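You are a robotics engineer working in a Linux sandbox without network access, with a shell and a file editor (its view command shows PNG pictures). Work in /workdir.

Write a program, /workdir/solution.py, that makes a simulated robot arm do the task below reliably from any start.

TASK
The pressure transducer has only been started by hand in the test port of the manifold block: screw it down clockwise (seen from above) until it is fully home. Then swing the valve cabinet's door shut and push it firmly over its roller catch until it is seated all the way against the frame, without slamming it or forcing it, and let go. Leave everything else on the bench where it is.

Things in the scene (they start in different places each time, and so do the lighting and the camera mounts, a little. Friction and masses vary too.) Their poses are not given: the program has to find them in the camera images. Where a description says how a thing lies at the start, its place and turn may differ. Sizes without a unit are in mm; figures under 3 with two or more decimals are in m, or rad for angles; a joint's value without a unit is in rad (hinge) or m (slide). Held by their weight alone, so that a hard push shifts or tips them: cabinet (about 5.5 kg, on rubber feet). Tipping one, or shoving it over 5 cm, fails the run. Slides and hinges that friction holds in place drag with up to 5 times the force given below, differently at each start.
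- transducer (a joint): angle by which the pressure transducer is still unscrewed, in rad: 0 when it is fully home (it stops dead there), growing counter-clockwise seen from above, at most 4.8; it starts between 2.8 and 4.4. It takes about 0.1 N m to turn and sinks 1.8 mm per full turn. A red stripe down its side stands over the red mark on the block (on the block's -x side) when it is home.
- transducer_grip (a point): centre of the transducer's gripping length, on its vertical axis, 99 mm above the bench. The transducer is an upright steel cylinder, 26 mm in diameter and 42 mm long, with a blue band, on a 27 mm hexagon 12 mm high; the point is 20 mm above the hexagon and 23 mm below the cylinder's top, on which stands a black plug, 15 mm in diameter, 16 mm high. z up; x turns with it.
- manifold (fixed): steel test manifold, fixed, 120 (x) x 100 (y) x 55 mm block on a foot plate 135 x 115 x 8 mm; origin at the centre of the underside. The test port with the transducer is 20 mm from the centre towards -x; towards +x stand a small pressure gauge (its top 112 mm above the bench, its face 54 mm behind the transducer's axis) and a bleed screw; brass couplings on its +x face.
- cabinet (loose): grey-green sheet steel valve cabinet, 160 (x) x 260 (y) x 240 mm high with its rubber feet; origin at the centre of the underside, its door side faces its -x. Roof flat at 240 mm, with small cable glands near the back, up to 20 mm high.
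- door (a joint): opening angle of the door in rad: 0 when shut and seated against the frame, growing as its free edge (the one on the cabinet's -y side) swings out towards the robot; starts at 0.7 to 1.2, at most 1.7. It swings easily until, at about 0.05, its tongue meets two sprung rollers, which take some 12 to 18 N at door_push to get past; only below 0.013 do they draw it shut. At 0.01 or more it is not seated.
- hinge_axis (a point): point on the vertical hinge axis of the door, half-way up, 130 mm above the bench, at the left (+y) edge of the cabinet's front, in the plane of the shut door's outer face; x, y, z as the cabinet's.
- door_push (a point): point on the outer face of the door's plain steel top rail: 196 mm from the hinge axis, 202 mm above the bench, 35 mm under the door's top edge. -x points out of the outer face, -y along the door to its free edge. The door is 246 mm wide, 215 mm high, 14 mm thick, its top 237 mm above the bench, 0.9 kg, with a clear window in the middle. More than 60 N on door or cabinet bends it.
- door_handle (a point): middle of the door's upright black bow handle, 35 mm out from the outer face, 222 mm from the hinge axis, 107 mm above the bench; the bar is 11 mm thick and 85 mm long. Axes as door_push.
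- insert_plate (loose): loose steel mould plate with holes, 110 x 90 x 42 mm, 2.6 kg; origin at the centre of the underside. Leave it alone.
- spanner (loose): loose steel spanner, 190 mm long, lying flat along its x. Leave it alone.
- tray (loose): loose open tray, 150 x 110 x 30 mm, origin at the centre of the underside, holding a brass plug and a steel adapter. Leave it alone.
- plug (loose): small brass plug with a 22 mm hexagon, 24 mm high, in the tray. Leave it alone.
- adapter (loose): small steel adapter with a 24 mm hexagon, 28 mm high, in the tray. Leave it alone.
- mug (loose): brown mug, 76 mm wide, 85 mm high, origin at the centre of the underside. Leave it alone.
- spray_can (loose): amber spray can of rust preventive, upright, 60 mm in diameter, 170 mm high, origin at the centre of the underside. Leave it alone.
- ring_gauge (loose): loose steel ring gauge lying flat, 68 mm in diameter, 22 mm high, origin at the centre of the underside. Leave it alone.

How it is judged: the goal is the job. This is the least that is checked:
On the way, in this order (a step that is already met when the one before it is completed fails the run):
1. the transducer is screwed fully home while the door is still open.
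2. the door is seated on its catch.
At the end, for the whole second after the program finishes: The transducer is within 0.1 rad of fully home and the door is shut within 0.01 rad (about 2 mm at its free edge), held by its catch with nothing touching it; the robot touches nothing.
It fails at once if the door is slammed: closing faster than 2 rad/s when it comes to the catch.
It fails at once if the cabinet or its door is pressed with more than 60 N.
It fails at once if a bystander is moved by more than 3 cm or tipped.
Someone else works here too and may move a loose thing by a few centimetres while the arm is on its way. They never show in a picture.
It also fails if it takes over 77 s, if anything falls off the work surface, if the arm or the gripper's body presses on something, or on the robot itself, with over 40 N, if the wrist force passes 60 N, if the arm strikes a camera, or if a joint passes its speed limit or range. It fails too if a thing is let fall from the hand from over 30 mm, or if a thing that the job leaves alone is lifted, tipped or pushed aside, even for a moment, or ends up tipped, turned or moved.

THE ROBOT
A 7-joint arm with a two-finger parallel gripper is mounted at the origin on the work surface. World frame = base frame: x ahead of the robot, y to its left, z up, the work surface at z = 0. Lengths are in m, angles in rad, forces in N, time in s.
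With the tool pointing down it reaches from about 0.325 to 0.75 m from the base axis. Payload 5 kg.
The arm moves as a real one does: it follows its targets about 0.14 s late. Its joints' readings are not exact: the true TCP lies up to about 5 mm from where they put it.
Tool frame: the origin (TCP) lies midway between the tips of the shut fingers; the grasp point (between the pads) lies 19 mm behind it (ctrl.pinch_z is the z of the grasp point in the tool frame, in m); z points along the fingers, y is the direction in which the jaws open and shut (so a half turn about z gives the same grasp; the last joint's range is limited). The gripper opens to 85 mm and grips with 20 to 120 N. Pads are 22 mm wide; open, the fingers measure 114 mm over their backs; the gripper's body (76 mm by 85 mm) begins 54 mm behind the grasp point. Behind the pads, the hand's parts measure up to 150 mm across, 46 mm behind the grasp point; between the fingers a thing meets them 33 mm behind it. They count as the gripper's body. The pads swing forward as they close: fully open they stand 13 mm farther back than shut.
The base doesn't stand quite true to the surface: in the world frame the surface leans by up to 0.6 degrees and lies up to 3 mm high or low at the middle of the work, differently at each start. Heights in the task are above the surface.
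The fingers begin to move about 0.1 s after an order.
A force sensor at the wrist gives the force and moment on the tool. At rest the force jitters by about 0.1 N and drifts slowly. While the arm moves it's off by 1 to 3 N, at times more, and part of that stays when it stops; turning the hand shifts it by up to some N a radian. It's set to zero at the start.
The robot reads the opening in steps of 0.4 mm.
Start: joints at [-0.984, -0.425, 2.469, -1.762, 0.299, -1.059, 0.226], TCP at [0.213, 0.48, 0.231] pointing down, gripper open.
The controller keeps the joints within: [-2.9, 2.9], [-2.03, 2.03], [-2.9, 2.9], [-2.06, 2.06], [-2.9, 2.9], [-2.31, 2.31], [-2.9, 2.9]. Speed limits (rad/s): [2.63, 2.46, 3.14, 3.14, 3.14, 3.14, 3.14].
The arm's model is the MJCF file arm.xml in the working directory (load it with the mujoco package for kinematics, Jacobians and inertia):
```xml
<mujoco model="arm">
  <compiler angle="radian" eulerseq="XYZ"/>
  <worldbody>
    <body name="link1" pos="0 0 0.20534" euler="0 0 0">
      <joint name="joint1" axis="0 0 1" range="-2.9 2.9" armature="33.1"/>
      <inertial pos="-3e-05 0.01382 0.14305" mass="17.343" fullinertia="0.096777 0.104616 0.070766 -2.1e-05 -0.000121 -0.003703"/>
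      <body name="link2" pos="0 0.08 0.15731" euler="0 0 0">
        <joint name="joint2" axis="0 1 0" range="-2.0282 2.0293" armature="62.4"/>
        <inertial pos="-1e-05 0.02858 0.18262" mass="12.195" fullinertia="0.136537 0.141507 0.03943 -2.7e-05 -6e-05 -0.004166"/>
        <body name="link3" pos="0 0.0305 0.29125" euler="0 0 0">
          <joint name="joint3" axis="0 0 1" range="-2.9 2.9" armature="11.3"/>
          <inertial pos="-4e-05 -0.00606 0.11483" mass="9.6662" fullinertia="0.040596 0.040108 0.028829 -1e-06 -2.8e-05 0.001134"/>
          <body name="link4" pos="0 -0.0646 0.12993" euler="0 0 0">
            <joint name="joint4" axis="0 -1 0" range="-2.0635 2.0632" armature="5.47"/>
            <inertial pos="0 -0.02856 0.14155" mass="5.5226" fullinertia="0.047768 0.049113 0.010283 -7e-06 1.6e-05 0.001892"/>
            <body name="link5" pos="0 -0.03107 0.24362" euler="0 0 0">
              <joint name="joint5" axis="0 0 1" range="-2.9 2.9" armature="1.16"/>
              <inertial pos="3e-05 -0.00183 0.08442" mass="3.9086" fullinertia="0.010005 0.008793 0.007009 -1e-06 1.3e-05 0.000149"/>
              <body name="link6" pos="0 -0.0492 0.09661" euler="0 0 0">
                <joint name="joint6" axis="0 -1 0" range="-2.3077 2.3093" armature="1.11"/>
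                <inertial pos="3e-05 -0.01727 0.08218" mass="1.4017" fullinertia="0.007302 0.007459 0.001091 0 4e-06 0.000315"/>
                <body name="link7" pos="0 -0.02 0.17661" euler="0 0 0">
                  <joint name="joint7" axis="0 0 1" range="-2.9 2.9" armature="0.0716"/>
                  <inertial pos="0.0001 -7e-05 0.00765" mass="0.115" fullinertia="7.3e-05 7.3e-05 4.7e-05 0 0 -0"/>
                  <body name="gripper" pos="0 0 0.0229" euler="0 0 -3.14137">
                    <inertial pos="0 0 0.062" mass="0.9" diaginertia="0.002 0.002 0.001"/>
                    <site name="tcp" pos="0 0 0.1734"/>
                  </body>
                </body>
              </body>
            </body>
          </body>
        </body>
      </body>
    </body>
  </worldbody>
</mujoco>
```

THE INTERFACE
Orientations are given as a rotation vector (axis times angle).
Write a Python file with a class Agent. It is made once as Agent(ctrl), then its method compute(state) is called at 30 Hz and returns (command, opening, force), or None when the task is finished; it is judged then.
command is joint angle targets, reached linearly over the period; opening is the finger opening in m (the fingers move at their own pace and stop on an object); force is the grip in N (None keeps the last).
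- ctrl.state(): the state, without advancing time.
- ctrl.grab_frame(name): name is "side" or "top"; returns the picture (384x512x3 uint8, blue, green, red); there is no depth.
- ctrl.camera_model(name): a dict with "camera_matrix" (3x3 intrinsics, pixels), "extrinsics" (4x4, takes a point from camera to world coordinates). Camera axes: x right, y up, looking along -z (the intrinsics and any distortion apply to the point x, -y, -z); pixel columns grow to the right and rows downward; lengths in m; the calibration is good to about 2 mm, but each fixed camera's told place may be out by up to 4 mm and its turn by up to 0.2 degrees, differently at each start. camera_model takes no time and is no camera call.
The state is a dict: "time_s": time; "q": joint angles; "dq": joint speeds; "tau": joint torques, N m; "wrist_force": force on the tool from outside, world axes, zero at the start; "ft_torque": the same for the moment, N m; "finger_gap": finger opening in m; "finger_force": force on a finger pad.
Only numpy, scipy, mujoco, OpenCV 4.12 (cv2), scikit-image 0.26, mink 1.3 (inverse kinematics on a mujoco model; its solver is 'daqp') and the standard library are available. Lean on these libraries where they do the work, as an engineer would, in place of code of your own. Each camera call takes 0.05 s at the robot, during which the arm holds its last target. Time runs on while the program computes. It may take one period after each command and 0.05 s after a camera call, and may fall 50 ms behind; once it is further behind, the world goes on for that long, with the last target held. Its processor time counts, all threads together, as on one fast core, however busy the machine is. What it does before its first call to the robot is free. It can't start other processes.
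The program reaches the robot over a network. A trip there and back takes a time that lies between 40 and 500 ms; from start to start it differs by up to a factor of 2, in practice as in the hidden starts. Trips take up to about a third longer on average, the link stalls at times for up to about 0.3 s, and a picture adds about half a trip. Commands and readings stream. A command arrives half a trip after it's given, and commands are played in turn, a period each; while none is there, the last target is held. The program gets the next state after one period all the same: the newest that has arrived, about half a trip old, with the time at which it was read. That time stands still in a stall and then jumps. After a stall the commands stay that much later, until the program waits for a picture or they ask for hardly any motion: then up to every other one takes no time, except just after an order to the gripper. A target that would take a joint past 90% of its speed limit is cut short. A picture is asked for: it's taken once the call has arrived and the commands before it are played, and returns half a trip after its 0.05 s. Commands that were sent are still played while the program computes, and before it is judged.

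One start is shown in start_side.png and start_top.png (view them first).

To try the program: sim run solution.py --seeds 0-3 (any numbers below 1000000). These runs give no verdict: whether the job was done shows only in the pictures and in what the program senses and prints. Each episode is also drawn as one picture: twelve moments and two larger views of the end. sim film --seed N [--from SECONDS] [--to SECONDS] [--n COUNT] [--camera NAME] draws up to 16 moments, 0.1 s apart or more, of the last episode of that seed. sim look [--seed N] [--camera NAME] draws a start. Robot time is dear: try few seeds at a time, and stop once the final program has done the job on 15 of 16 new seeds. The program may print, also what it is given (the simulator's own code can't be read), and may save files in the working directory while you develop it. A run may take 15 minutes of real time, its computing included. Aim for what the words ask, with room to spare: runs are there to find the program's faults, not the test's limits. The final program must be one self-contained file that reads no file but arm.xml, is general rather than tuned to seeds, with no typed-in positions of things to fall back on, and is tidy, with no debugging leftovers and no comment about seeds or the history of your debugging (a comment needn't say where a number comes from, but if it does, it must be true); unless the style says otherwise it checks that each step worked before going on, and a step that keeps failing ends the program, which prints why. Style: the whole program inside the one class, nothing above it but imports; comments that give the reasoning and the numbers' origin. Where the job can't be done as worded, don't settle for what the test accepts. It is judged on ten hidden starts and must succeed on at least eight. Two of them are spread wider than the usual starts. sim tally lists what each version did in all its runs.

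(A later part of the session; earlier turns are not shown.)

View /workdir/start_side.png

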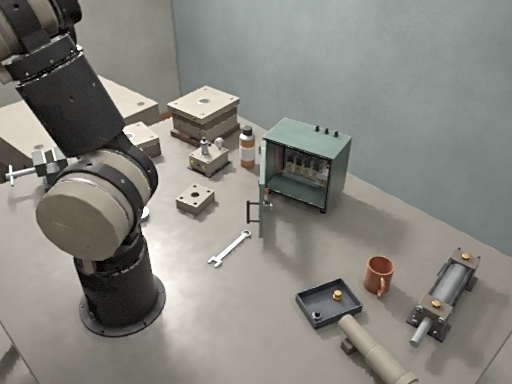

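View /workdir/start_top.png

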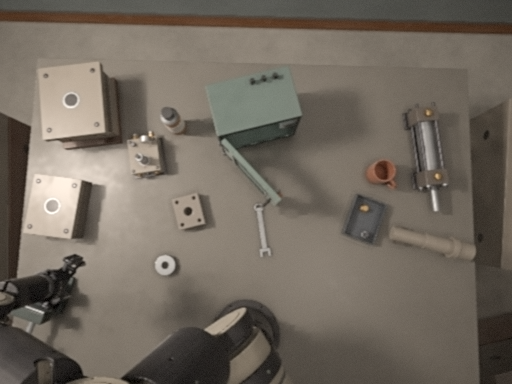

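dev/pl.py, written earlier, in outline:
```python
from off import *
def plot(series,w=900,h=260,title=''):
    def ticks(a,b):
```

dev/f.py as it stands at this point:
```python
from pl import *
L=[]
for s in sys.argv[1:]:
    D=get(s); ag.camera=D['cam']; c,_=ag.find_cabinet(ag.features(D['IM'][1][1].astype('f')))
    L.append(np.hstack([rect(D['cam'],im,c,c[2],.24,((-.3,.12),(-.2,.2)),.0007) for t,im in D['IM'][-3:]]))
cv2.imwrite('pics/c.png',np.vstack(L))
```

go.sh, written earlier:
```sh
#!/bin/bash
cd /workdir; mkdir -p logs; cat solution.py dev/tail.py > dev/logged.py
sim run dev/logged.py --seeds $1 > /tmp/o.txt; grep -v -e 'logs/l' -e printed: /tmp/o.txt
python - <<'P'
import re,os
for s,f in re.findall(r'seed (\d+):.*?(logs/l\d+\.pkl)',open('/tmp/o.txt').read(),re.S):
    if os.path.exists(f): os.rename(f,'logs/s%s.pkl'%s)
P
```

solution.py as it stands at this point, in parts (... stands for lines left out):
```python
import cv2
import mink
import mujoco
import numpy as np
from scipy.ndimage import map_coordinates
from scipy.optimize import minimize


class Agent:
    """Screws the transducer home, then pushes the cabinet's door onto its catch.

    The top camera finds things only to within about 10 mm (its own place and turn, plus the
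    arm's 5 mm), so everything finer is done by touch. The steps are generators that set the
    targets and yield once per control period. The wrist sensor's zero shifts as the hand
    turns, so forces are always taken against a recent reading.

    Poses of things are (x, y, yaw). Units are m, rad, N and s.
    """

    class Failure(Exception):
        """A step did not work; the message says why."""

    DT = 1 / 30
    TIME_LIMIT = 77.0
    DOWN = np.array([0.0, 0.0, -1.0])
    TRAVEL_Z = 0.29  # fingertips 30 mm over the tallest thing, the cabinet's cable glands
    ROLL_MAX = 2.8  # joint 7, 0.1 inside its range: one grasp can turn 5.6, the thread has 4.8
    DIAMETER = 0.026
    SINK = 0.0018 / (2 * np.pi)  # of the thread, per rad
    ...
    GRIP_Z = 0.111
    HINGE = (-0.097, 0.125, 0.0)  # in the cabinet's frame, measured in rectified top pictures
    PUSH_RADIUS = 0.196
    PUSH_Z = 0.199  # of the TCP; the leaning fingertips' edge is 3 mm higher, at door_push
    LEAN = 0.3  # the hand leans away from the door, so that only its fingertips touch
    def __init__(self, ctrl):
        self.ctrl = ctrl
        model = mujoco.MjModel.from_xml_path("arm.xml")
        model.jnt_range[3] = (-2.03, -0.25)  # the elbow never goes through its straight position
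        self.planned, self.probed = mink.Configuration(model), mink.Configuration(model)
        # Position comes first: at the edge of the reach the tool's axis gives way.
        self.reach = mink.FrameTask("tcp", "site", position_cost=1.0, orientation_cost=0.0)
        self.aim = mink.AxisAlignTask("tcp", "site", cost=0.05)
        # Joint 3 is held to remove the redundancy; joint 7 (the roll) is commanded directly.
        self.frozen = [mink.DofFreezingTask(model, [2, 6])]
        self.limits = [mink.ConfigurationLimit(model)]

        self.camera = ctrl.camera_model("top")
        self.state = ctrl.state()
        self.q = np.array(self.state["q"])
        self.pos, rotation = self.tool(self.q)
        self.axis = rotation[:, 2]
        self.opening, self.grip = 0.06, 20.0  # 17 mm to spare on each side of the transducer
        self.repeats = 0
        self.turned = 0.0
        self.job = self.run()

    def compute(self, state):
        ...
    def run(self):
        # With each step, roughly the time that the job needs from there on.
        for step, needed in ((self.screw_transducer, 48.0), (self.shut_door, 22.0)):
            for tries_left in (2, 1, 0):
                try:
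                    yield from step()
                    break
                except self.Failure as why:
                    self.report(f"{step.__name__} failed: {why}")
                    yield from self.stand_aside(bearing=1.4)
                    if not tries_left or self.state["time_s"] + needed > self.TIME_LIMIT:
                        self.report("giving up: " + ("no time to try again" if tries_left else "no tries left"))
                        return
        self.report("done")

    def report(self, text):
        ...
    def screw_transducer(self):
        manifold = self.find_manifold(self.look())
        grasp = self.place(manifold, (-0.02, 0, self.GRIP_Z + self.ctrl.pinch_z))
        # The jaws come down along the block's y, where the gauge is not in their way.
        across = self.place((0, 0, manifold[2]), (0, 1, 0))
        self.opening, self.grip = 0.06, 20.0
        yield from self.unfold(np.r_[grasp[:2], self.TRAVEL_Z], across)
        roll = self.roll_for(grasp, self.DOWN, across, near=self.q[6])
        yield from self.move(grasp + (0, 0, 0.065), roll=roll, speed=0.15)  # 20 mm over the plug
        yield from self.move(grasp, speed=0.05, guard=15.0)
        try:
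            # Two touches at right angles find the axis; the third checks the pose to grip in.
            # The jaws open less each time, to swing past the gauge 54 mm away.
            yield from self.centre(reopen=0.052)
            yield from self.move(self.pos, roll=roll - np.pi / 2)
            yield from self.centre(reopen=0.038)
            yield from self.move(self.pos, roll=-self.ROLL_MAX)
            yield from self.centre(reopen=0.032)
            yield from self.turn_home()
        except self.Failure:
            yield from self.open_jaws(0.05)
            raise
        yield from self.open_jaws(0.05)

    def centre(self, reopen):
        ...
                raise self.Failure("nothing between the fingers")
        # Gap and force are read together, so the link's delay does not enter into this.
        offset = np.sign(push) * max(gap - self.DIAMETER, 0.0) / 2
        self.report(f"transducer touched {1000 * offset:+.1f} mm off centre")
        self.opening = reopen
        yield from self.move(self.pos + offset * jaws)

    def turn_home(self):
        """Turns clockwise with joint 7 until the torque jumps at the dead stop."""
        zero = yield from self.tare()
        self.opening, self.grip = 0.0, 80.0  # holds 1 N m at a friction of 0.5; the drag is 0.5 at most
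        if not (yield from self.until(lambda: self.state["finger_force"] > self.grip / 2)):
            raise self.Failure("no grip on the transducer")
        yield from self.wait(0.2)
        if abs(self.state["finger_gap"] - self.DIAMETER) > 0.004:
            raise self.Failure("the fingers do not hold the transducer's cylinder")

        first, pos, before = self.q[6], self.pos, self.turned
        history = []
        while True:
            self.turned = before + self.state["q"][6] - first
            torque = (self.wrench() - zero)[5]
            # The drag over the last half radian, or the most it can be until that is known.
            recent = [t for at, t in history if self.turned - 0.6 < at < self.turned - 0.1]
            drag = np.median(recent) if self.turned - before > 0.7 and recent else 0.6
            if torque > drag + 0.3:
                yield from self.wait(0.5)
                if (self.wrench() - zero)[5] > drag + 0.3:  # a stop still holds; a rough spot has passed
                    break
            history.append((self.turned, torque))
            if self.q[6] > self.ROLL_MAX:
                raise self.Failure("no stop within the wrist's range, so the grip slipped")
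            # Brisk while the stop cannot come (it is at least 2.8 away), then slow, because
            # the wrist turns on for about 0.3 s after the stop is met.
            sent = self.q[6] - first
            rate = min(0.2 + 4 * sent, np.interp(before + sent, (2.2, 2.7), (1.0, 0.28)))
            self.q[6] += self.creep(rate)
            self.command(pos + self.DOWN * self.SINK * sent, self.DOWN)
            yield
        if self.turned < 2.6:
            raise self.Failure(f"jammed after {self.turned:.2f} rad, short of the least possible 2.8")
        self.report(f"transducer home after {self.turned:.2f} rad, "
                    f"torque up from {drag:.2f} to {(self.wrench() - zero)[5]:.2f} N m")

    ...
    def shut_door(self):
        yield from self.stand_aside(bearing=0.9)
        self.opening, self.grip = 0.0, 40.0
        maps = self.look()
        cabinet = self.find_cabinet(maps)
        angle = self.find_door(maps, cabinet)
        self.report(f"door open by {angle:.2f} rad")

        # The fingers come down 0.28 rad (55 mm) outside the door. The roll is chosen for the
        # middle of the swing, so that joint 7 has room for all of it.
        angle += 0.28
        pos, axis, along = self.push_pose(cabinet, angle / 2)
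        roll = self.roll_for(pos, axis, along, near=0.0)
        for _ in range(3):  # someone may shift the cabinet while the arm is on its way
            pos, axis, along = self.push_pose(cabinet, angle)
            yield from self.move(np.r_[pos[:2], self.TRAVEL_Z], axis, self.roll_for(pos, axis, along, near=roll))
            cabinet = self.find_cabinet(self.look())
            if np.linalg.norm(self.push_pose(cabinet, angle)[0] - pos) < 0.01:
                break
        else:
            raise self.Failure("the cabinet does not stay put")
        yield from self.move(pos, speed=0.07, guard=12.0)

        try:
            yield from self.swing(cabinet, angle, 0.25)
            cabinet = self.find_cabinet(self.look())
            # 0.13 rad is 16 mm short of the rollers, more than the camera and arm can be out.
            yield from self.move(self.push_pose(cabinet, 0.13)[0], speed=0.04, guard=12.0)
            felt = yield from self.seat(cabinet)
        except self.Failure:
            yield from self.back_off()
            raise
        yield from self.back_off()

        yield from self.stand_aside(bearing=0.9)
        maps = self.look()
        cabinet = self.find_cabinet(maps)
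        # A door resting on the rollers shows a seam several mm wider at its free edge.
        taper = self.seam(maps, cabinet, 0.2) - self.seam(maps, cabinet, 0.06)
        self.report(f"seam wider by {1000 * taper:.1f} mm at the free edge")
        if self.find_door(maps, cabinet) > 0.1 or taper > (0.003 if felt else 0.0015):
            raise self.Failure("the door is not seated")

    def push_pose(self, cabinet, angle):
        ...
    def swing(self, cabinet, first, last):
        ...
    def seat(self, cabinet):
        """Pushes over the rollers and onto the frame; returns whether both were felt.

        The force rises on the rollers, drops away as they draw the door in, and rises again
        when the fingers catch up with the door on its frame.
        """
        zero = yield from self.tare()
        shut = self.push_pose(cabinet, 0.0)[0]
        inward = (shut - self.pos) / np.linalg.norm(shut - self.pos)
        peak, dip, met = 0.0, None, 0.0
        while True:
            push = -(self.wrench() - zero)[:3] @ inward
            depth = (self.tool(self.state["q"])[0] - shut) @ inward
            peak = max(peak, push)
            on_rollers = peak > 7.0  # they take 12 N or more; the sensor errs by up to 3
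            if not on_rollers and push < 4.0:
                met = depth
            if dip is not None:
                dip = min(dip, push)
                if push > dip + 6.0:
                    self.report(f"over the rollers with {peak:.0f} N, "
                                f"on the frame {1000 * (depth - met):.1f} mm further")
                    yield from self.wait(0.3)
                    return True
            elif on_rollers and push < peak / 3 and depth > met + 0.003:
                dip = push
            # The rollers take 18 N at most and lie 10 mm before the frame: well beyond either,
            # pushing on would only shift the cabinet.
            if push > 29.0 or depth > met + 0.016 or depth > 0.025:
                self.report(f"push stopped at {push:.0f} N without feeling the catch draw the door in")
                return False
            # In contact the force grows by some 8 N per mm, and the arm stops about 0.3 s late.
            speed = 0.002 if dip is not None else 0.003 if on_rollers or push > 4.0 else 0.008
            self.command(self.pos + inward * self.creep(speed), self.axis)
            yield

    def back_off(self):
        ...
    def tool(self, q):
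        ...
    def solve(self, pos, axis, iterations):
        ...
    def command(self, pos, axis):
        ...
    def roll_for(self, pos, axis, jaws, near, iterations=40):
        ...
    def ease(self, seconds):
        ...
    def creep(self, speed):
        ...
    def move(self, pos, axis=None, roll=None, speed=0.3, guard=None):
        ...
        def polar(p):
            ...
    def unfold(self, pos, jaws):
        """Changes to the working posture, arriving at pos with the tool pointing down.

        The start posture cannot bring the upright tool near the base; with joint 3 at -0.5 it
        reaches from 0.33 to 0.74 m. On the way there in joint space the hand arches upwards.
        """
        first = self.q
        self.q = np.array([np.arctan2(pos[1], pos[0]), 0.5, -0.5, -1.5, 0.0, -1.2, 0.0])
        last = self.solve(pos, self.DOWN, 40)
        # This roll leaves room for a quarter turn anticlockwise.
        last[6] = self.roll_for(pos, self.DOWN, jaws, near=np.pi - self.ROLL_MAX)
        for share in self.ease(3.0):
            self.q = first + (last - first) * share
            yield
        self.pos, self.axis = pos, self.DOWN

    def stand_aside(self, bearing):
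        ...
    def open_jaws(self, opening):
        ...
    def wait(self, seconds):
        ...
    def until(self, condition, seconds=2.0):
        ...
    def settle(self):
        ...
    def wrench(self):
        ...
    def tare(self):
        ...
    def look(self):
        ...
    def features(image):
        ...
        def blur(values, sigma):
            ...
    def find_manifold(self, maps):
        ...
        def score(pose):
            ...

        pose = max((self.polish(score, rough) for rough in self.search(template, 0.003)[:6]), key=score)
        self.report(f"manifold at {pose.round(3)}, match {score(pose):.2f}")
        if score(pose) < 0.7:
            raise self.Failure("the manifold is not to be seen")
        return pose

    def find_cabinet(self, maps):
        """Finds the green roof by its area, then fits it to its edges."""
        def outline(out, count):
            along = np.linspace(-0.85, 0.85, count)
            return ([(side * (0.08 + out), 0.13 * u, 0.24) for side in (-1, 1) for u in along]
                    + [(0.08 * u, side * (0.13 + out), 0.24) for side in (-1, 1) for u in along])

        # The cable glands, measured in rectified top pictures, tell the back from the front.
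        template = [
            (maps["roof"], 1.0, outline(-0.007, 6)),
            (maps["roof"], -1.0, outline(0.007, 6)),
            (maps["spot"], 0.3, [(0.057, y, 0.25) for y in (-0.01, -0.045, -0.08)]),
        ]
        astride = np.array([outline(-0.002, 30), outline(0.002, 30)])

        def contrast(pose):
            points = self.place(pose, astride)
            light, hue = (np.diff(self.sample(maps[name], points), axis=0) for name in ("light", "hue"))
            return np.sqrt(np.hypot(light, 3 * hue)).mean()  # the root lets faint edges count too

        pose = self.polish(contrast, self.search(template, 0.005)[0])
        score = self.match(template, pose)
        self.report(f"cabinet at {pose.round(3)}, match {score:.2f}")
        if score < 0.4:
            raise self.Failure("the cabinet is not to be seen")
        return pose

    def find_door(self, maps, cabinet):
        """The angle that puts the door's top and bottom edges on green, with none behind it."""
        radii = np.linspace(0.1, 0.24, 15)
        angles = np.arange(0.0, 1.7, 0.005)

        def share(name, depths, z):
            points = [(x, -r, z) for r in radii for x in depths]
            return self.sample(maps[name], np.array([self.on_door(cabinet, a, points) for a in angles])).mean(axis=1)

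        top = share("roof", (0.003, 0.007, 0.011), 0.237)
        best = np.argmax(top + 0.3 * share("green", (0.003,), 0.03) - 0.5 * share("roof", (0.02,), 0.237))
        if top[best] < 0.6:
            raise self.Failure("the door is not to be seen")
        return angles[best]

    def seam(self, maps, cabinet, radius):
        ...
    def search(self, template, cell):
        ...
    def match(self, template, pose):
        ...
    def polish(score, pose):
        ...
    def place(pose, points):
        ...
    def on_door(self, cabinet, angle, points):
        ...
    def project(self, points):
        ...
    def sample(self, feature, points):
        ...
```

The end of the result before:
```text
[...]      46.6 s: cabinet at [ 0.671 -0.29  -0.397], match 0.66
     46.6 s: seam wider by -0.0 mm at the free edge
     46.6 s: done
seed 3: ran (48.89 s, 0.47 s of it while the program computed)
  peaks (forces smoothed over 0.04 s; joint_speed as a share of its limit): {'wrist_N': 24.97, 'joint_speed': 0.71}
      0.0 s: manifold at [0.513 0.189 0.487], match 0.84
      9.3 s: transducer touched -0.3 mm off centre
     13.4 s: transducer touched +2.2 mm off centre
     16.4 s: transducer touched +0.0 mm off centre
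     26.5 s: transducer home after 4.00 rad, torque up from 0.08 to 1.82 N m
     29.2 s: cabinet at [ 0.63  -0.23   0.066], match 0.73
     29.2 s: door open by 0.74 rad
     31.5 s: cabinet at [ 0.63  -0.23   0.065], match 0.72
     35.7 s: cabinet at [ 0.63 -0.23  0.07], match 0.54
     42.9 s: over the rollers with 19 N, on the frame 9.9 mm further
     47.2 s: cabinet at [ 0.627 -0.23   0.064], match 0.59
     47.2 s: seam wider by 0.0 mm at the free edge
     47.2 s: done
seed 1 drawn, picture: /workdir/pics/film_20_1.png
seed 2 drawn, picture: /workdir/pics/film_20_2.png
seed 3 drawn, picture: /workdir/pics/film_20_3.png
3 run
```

```bash
cd /workdir; python dev/pl.py 1; cd dev; python - <<'E'
from pl import *
D=get(1)
for i in np.where((D['t']>10.6)&(D['t']<12.4))[0]: print(D['t'][i].round(3),D['ph'][i],D['wrist_force'][i].round(1),D['ft_torque'][i].round(2),D['finger_gap'][i].round(4),D['finger_force'][i].round(1),D['q'][i,6].round(3),np.abs(D['dq'][i]).max().round(3))
E
```

View /workdir/pics/p.png

```text
Traceback (most recent call last):
  File "<stdin>", line 1, in <module>
  File "/workdir/dev/pl.py", line 12, in <module>
    ag=Agent(C(load(0)))
  File "/workdir/solution.py", line 42, in __init__
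    model = mujoco.MjModel.from_xml_path("arm.xml")
ValueError: ParseXML: Error opening file 'arm.xml'
```

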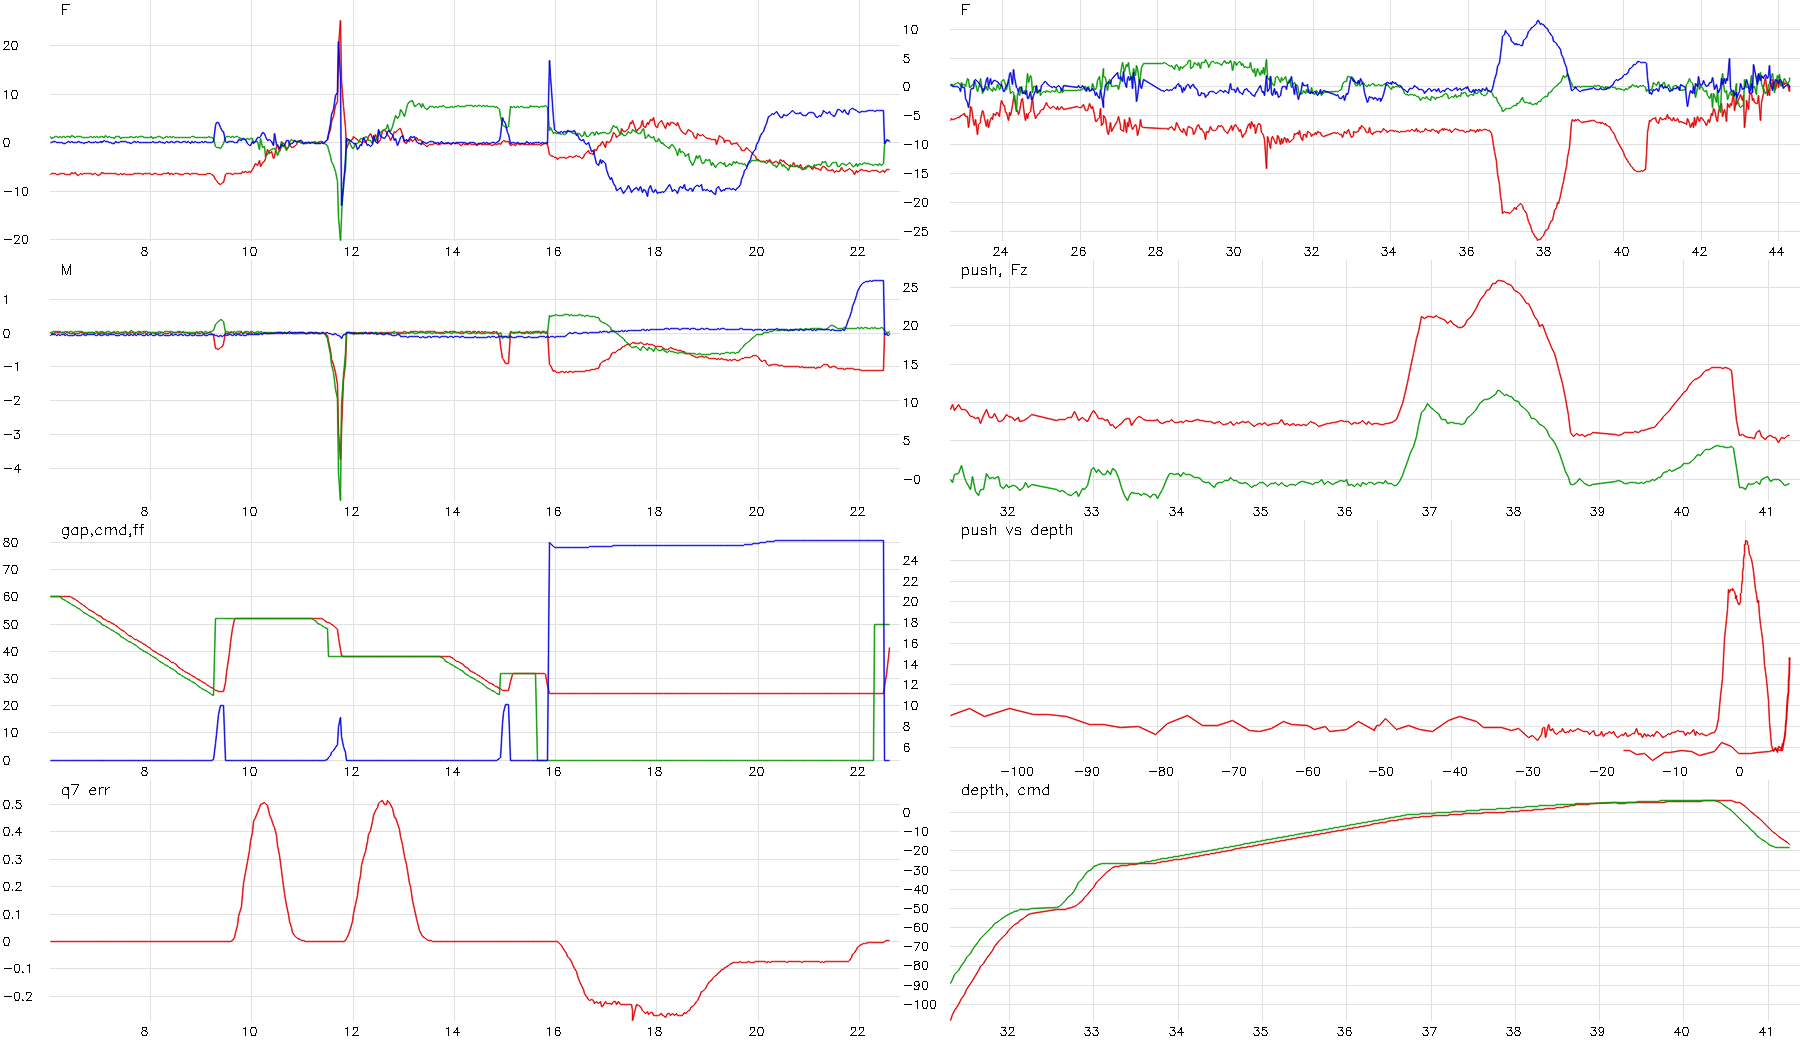

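```bash
cd /workdir; python dev/f.py 1 2 3
```

View /workdir/pics/c.png

```text
  0.0 s: cabinet at [ 0.674 -0.166  0.12 ], match 0.83
Traceback (most recent call last):
  File "/workdir/dev/f.py", line 4, in <module>
    D=get(s); ag.camera=D['cam']; c,_=ag.find_cabinet(ag.features(D['IM'][1][1].astype('f')))
                                  ^^^
ValueError: too many values to unpack (expected 2)
```

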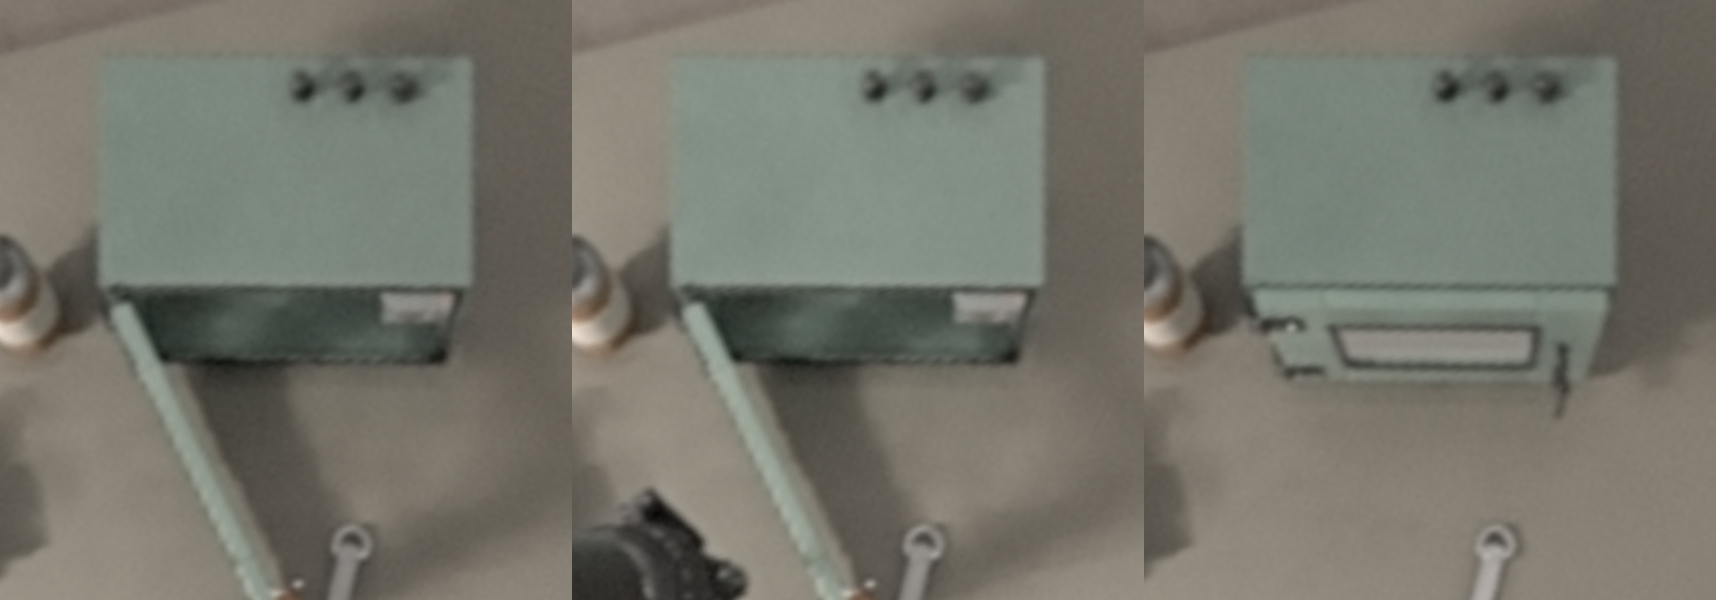

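```bash
cd /workdir; sed -i 's/c,_=ag/c=ag/' dev/f.py; python dev/f.py 1 2 3
```

View /workdir/pics/c.png

```text
  0.0 s: cabinet at [ 0.674 -0.166  0.12 ], match 0.83
  0.0 s: cabinet at [ 0.67  -0.288 -0.398], match 0.81
  0.0 s: cabinet at [ 0.63  -0.23   0.065], match 0.73
```

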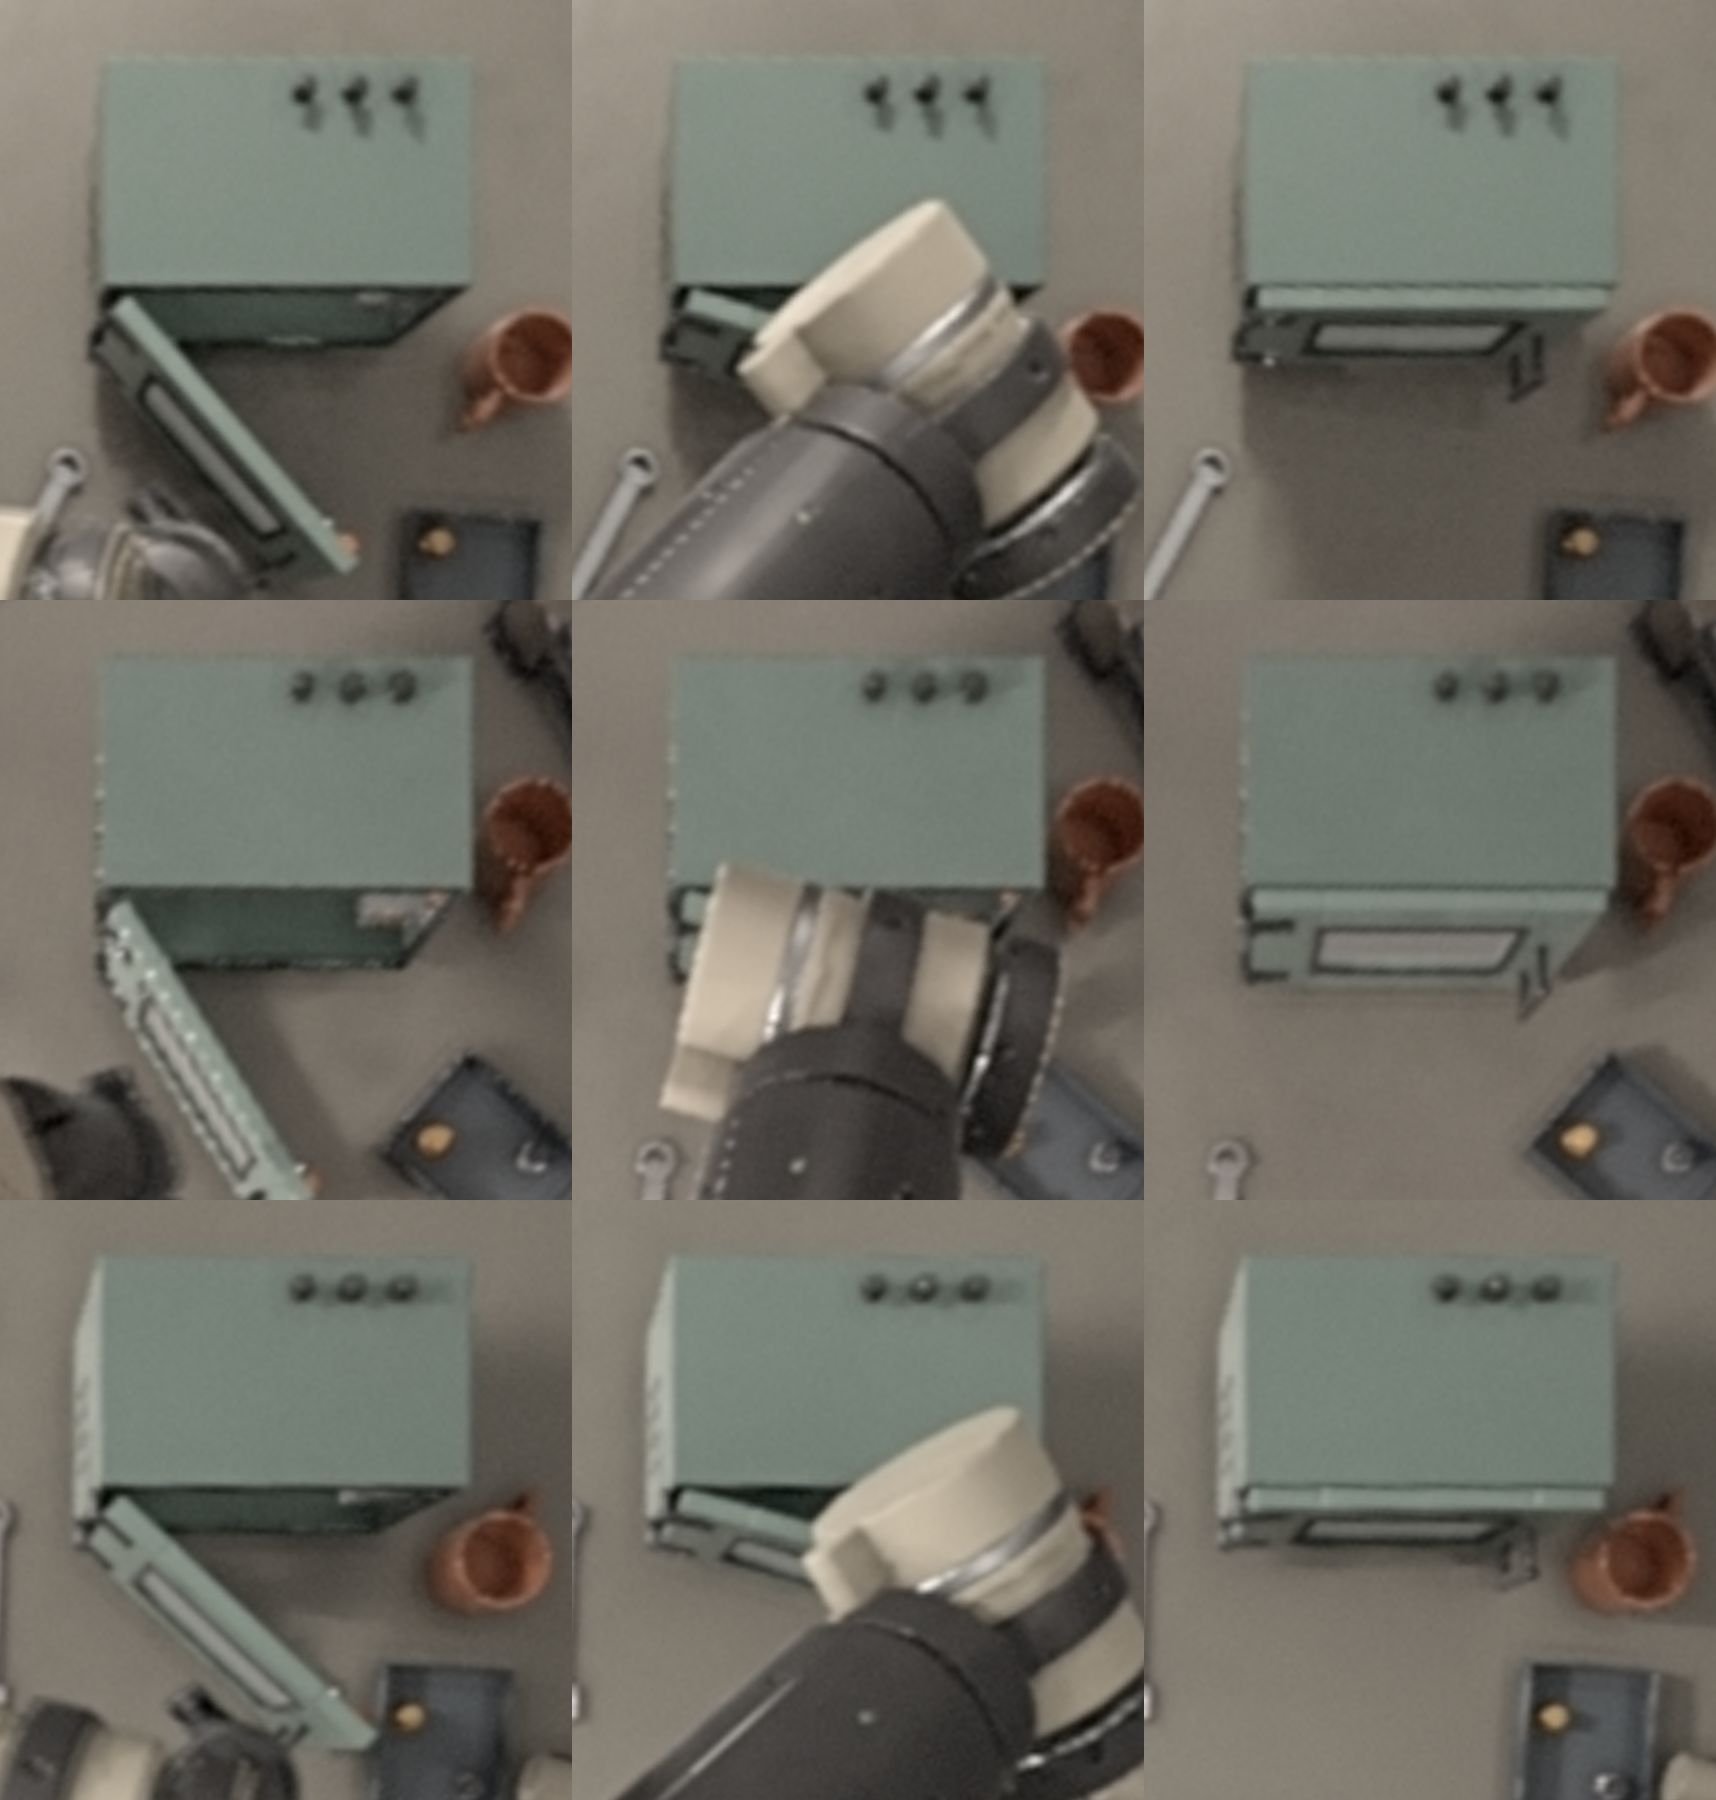

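```bash
cd /workdir; python - <<'E'
s=open('solution.py').read()
def rep(a,b):
    global s
    assert s.count(a)==1,a
    s=s.replace(a,b)
def between(a,b,new):
    global s
    i=s.index(a); j=s.index(b,i); s=s[:i]+new+s[j:]
rep("within about 10 mm (its own place and turn, plus the\n    arm's 5 mm), so","within about 17 mm (its own place, turn and calibration,\n    the bench's height and the arm's 5 mm), so")
between('    The top camera finds','    Poses of things','''    The top camera's place, turn and calibration, the bench's height and the arm's own 5 mm can
    add up to about 17 mm, so everything finer is done by touch. The steps are generators that
    set the targets and yield once per control period. The wrist sensor's zero shifts as the
    hand turns, so forces are always taken against a recent reading.

''')
rep("self.opening, self.grip = 0.06, 20.0  # 17 mm to spare on each side of the transducer","self.opening, self.grip = 0.085, 20.0")
between("        self.opening, self.grip = 0.06, 20.0\n","    def turn_home",'''        self.opening, self.grip = 0.07, 20.0  # 22 mm to spare on each side
        yield from self.unfold(np.r_[grasp[:2], self.TRAVEL_Z], across)
        roll = self.roll_for(grasp, self.DOWN, across, near=self.q[6])
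        yield from self.move(grasp + (0, 0, 0.065), roll=roll, speed=0.15)  # 20 mm over the plug
        yield from self.move(grasp, speed=0.05, guard=15.0)
        try:
            # Wide jaws cannot pass the gauge, so the block's x is felt at a slant, on the side
            # away from it. Once roughly centred, narrow jaws turn freely, and two touches at
            # right angles find the axis exactly. The last leaves joint 7 wound back for the turn.
            yield from self.centre(roll, 0.07)
            yield from self.centre(roll + np.pi / 4, 0.056, way=self.place((0, 0, manifold[2]), (1, 0, 0)))
            yield from self.centre(np.pi / 2 - self.ROLL_MAX, 0.04)
            yield from self.centre(-self.ROLL_MAX, 0.038)
            yield from self.turn_home()
        except self.Failure:
            yield from self.open_jaws(0.05)
            raise
        yield from self.open_jaws(0.05)

    def centre(self, roll, opening, way=None):
        """Closes the jaws slowly until a pad touches, then brings the cylinder midway between them.

        The hand moves along way to do so, or else along the jaws.
        """
        self.opening = opening
        yield from self.move(self.pos, roll=roll)
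        zero = yield from self.tare()
        jaws = self.tool(self.state["q"])[1][:, 1]
        while True:
            self.opening = max(self.opening - self.creep(0.014), 0.0)
            yield
            push, gap = (self.wrench() - zero)[:3] @ jaws, self.state["finger_gap"]
            # With no side force both pads touched at once, which only the pads' own force shows.
            if abs(push) > 2.0 or self.state["finger_force"] > 3.0:
                break
            if gap < self.DIAMETER / 2 or self.opening == 0.0:
                raise self.Failure("nothing between the fingers")
        # Gap and force are read together, so the link's delay does not enter into this.
        offset = np.sign(push) * max(gap - self.DIAMETER, 0.0) / 2
        self.report(f"transducer touched {1000 * offset:+.1f} mm off centre")
        self.opening = max(gap, self.DIAMETER) + 0.006
        way = jaws if way is None else way
        yield from self.move(self.pos + way * offset / (way @ jaws))
        if abs(offset) > 0.002:  # the jaws must not narrow again before the arm has moved over
            yield from self.settle()

''')
rep('''        # This roll leaves room for a quarter turn anticlockwise.
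        last[6] = self.roll_for(pos, self.DOWN, jaws, near=np.pi - self.ROLL_MAX)''','''        # Of the two rolls that fit, the one nearer to where the screwing starts.
        last[6] = self.roll_for(pos, self.DOWN, jaws, near=-1.0)''')
rep('''            cabinet = self.find_cabinet(self.look())
            if np''','''            cabinet = self.find_cabinet(self.look(), cabinet)
            if np''')
between("            cabinet = self.find_cabinet(self.look())\n            # 0.13","            felt =",'''            cabinet = self.find_cabinet(self.look(), cabinet)
            # 0.16 rad is 21 mm short of the rollers, more than the camera and arm can be out.
            yield from self.move(self.push_pose(cabinet, 0.16)[0], speed=0.04, guard=12.0)
''')
rep("depth > 0.025:","depth > 0.03:")
between("    def find_cabinet","    def find_door",'''    def find_cabinet(self, maps, last=None):
        """Finds the green roof by its area, then fits it to its edges.

        The arm may hide part of the roof, so a last known pose stands unless another fits
        clearly better.
        """
        def outline(out, count):
            """Points just off the roof's front, back and side edges, in that order."""
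            along = np.linspace(-0.85, 0.85, count)
            return ([(side * (0.08 + out), 0.13 * u, 0.24) for side in (-1, 1) for u in along]
                    + [(0.08 * u, side * (0.13 + out), 0.24) for side in (-1, 1) for u in along])

        # The front edge may have the green door beyond it. The cable glands, measured in
        # rectified top pictures, tell the back from the front.
        template = [
            (maps["roof"], 1.0, outline(-0.007, 6)),
            (maps["roof"], -0.75, outline(0.007, 6)[6:]),
            (maps["spot"], 0.4, [(0.057, y, 0.25) for y in (-0.01, -0.045, -0.08)]),
        ]
        astride = np.array([outline(-0.002, 30), outline(0.002, 30)])

        def contrast(pose):
            points = self.place(pose, astride)
            light, hue = (np.diff(self.sample(maps[name], points), axis=0) for name in ("light", "hue"))
            return np.sqrt(np.hypot(light, 3 * hue)).mean()  # the root lets faint edges count too

        pose = self.polish(contrast, self.search(template, 0.005)[0])
        score = self.match(template, pose)
        if last is not None and score < max(self.match(template, last) + 0.1, 0.5):
            return last
        self.report(f"cabinet at {pose.round(3)}, match {score:.2f}")
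        if score < 0.5:
            raise self.Failure("the cabinet is not to be seen")
        return pose

''')
rep('(self.screw_transducer, 48.0), (self.shut_door, 22.0)','(self.screw_transducer, 52.0), (self.shut_door, 20.0)')
open('solution.py','w').write(s)
E
cat > dev/cabt.py <<'E'
from pl import *
for i in range(16):
    a=Agent(C(load(i))); F=a.look(); c=a.find_cabinet(F)
for s in (0,1,2,3):
    D=get(s); ag.camera=D['cam']; print('seed',s)
    for t,im in D['IM'][1:]:
        F=ag.features(im.astype('f')); c=ag.find_cabinet(F)
        print('      moved test',[(ag.find_cabinet(F,c+d)-c).round(3) for d in([.012,0,0],)])
E
python dev/cabt.py | uniq; dev/go.sh 1,5,11,15
```

```text
  0.0 s: cabinet at [ 0.729 -0.092 -0.252], match 0.76
  0.0 s: cabinet at [ 0.674 -0.167  0.122], match 0.82
  0.0 s: cabinet at [ 0.67  -0.288 -0.398], match 0.78
  0.0 s: cabinet at [ 0.63  -0.23   0.066], match 0.69
  0.0 s: cabinet at [ 0.7   -0.18  -0.307], match 0.76
  0.0 s: cabinet at [ 0.72  -0.14   0.202], match 0.77
  0.0 s: cabinet at [ 0.718 -0.18   0.171], match 0.68
  0.0 s: cabinet at [ 0.704 -0.217 -0.55 ], match 0.80
  0.0 s: cabinet at [ 0.696 -0.029  0.495], match 0.79
  0.0 s: cabinet at [ 0.734 -0.105  0.125], match 0.76
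  0.0 s: cabinet at [ 0.72  -0.146 -0.07 ], match 0.78
  0.0 s: cabinet at [ 0.699 -0.057 -0.226], match 0.83
  0.0 s: cabinet at [ 0.693 -0.127  0.157], match 0.92
  0.0 s: cabinet at [ 0.702 -0.088  0.05 ], match 0.84
  0.0 s: cabinet at [ 0.704 -0.146  0.147], match 0.83
  0.0 s: cabinet at [ 0.73   0.018 -0.028], match 0.83
seed 0
  0.0 s: cabinet at [ 0.729 -0.092 -0.252], match 0.75
      moved test [array([0., 0., 0.])]
  0.0 s: cabinet at [ 0.729 -0.092 -0.253], match 0.76
      moved test [array([0., 0., 0.])]
  0.0 s: cabinet at [ 0.731 -0.092 -0.258], match 0.76
      moved test [array([0., 0., 0.])]
seed 1
  0.0 s: cabinet at [ 0.674 -0.166  0.12 ], match 0.80
      moved test [array([0., 0., 0.])]
  0.0 s: cabinet at [ 0.674 -0.166  0.121], match 0.81
      moved test [array([0., 0., 0.])]
  0.0 s: cabinet at [ 0.674 -0.167  0.128], match 0.71
      moved test [array([0., 0., 0.])]
  0.0 s: cabinet at [ 0.672 -0.167  0.118], match 0.94
      moved test [array([0., 0., 0.])]
seed 2
  0.0 s: cabinet at [ 0.67  -0.288 -0.398], match 0.79
      moved test [array([0., 0., 0.])]
  0.0 s: cabinet at [ 0.67  -0.288 -0.398], match 0.79
      moved test [array([0., 0., 0.])]
  0.0 s: cabinet at [ 0.668 -0.289 -0.378], match 0.77
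      moved test [array([0., 0., 0.])]
  0.0 s: cabinet at [ 0.671 -0.29  -0.397], match 0.82
      moved test [array([0., 0., 0.])]
seed 3
  0.0 s: cabinet at [ 0.63  -0.23   0.065], match 0.69
      moved test [array([0., 0., 0.])]
  0.0 s: cabinet at [ 0.63  -0.23   0.065], match 0.69
      moved test [array([0., 0., 0.])]
  0.0 s: cabinet at [ 0.63  -0.23   0.071], match 0.54
      moved test [array([0., 0., 0.])]
  0.0 s: cabinet at [ 0.627 -0.23   0.065], match 0.77
      moved test [array([0., 0., 0.])]
seed 1: ran (49.53 s, 0.43 s of it while the program computed)
  peaks (forces smoothed over 0.04 s; joint_speed as a share of its limit): {'wrist_N': 24.24, 'joint_speed': 0.71}
      0.0 s: manifold at [ 0.618  0.294 -0.462], match 0.83
      9.9 s: transducer touched -0.0 mm off centre
     12.5 s: transducer touched +8.3 mm off centre
     15.1 s: transducer touched +0.3 mm off centre
     18.1 s: transducer touched -0.1 mm off centre
     25.5 s: transducer home after 3.31 rad, torque up from 0.21 to 1.42 N m
     28.8 s: cabinet at [ 0.674 -0.166  0.121], match 0.81
     28.8 s: door open by 0.83 rad
     43.6 s: over the rollers with 20 N, on the frame 9.4 mm further
     47.9 s: cabinet at [ 0.672 -0.166  0.117], match 0.93
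     47.9 s: seam wider by -0.1 mm at the free edge
     47.9 s: done
seed 5: ran (55.07 s, 0.41 s of it while the program computed)
  peaks (forces smoothed over 0.04 s; joint_speed as a share of its limit): {'wrist_N': 23.58, 'joint_speed': 0.72}
      0.0 s: manifold at [ 0.551  0.076 -0.289], match 0.88
     10.2 s: transducer touched +0.9 mm off centre
     13.6 s: transducer touched -3.3 mm off centre
     17.4 s: transducer touched +0.3 mm off centre
     20.5 s: transducer touched -0.0 mm off centre
     31.4 s: transducer home after 4.26 rad, torque up from -0.00 to 1.51 N m
     34.4 s: cabinet at [ 0.721 -0.141  0.203], match 0.78
     34.4 s: door open by 0.72 rad
     49.0 s: over the rollers with 19 N, on the frame 9.9 mm further
     53.4 s: cabinet at [ 0.72  -0.141  0.168], match 0.81
     53.4 s: seam wider by 0.3 mm at the free edge
     53.4 s: done
seed 11: ran (48.77 s, 0.44 s of it while the program computed)
  peaks (forces smoothed over 0.04 s; joint_speed as a share of its limit): {'wrist_N': 23.79, 'joint_speed': 0.71}
      0.0 s: manifold at [0.427 0.102 0.605], match 0.82
      9.1 s: transducer touched +5.2 mm off centre
     12.5 s: transducer touched -4.5 mm off centre
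     16.0 s: transducer touched +0.3 mm off centre
     19.3 s: transducer touched +0.1 mm off centre
     25.8 s: transducer home after 3.05 rad, torque up from 0.14 to 1.53 N m
     28.5 s: cabinet at [ 0.699 -0.057 -0.226], match 0.83
     28.5 s: door open by 0.76 rad
     43.2 s: over the rollers with 20 N, on the frame 9.9 mm further
     47.1 s: cabinet at [ 0.697 -0.057 -0.23 ], match 0.87
     47.1 s: seam wider by -0.2 mm at the free edge
     47.1 s: done
seed 15: ran (49.0 s, 0.45 s of it while the program computed)
  peaks (forces smoothed over 0.04 s; joint_speed as a share of its limit): {'wrist_N': 25.06, 'joint_speed': 0.72}
      0.0 s: manifold at [0.368 0.288 0.629], match 0.79
     10.1 s: transducer touched +3.2 mm off centre
     14.3 s: transducer touched -1.3 mm off centre
     17.5 s: transducer touched +0.5 mm off centre
     20.4 s: transducer touched +0.0 mm off centre
     26.4 s: transducer home after 2.86 rad, torque up from 0.07 to 1.86 N m
     28.8 s: cabinet at [ 0.73   0.018 -0.028], match 0.77
     28.8 s: door open by 0.97 rad
     43.6 s: over the rollers with 19 N, on the frame 9.6 mm further
     47.4 s: cabinet at [ 0.727  0.018 -0.031], match 0.87
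     47.4 s: seam wider by -0.3 mm at the free edge
     47.4 s: done
seed 1 drawn, picture: /workdir/pics/film_24_1.png
seed 5 drawn, picture: /workdir/pics/film_24_5.png
seed 11 drawn, picture: /workdir/pics/film_24_11.png
seed 15 drawn, picture: /workdir/pics/film_24_15.png
4 run
```

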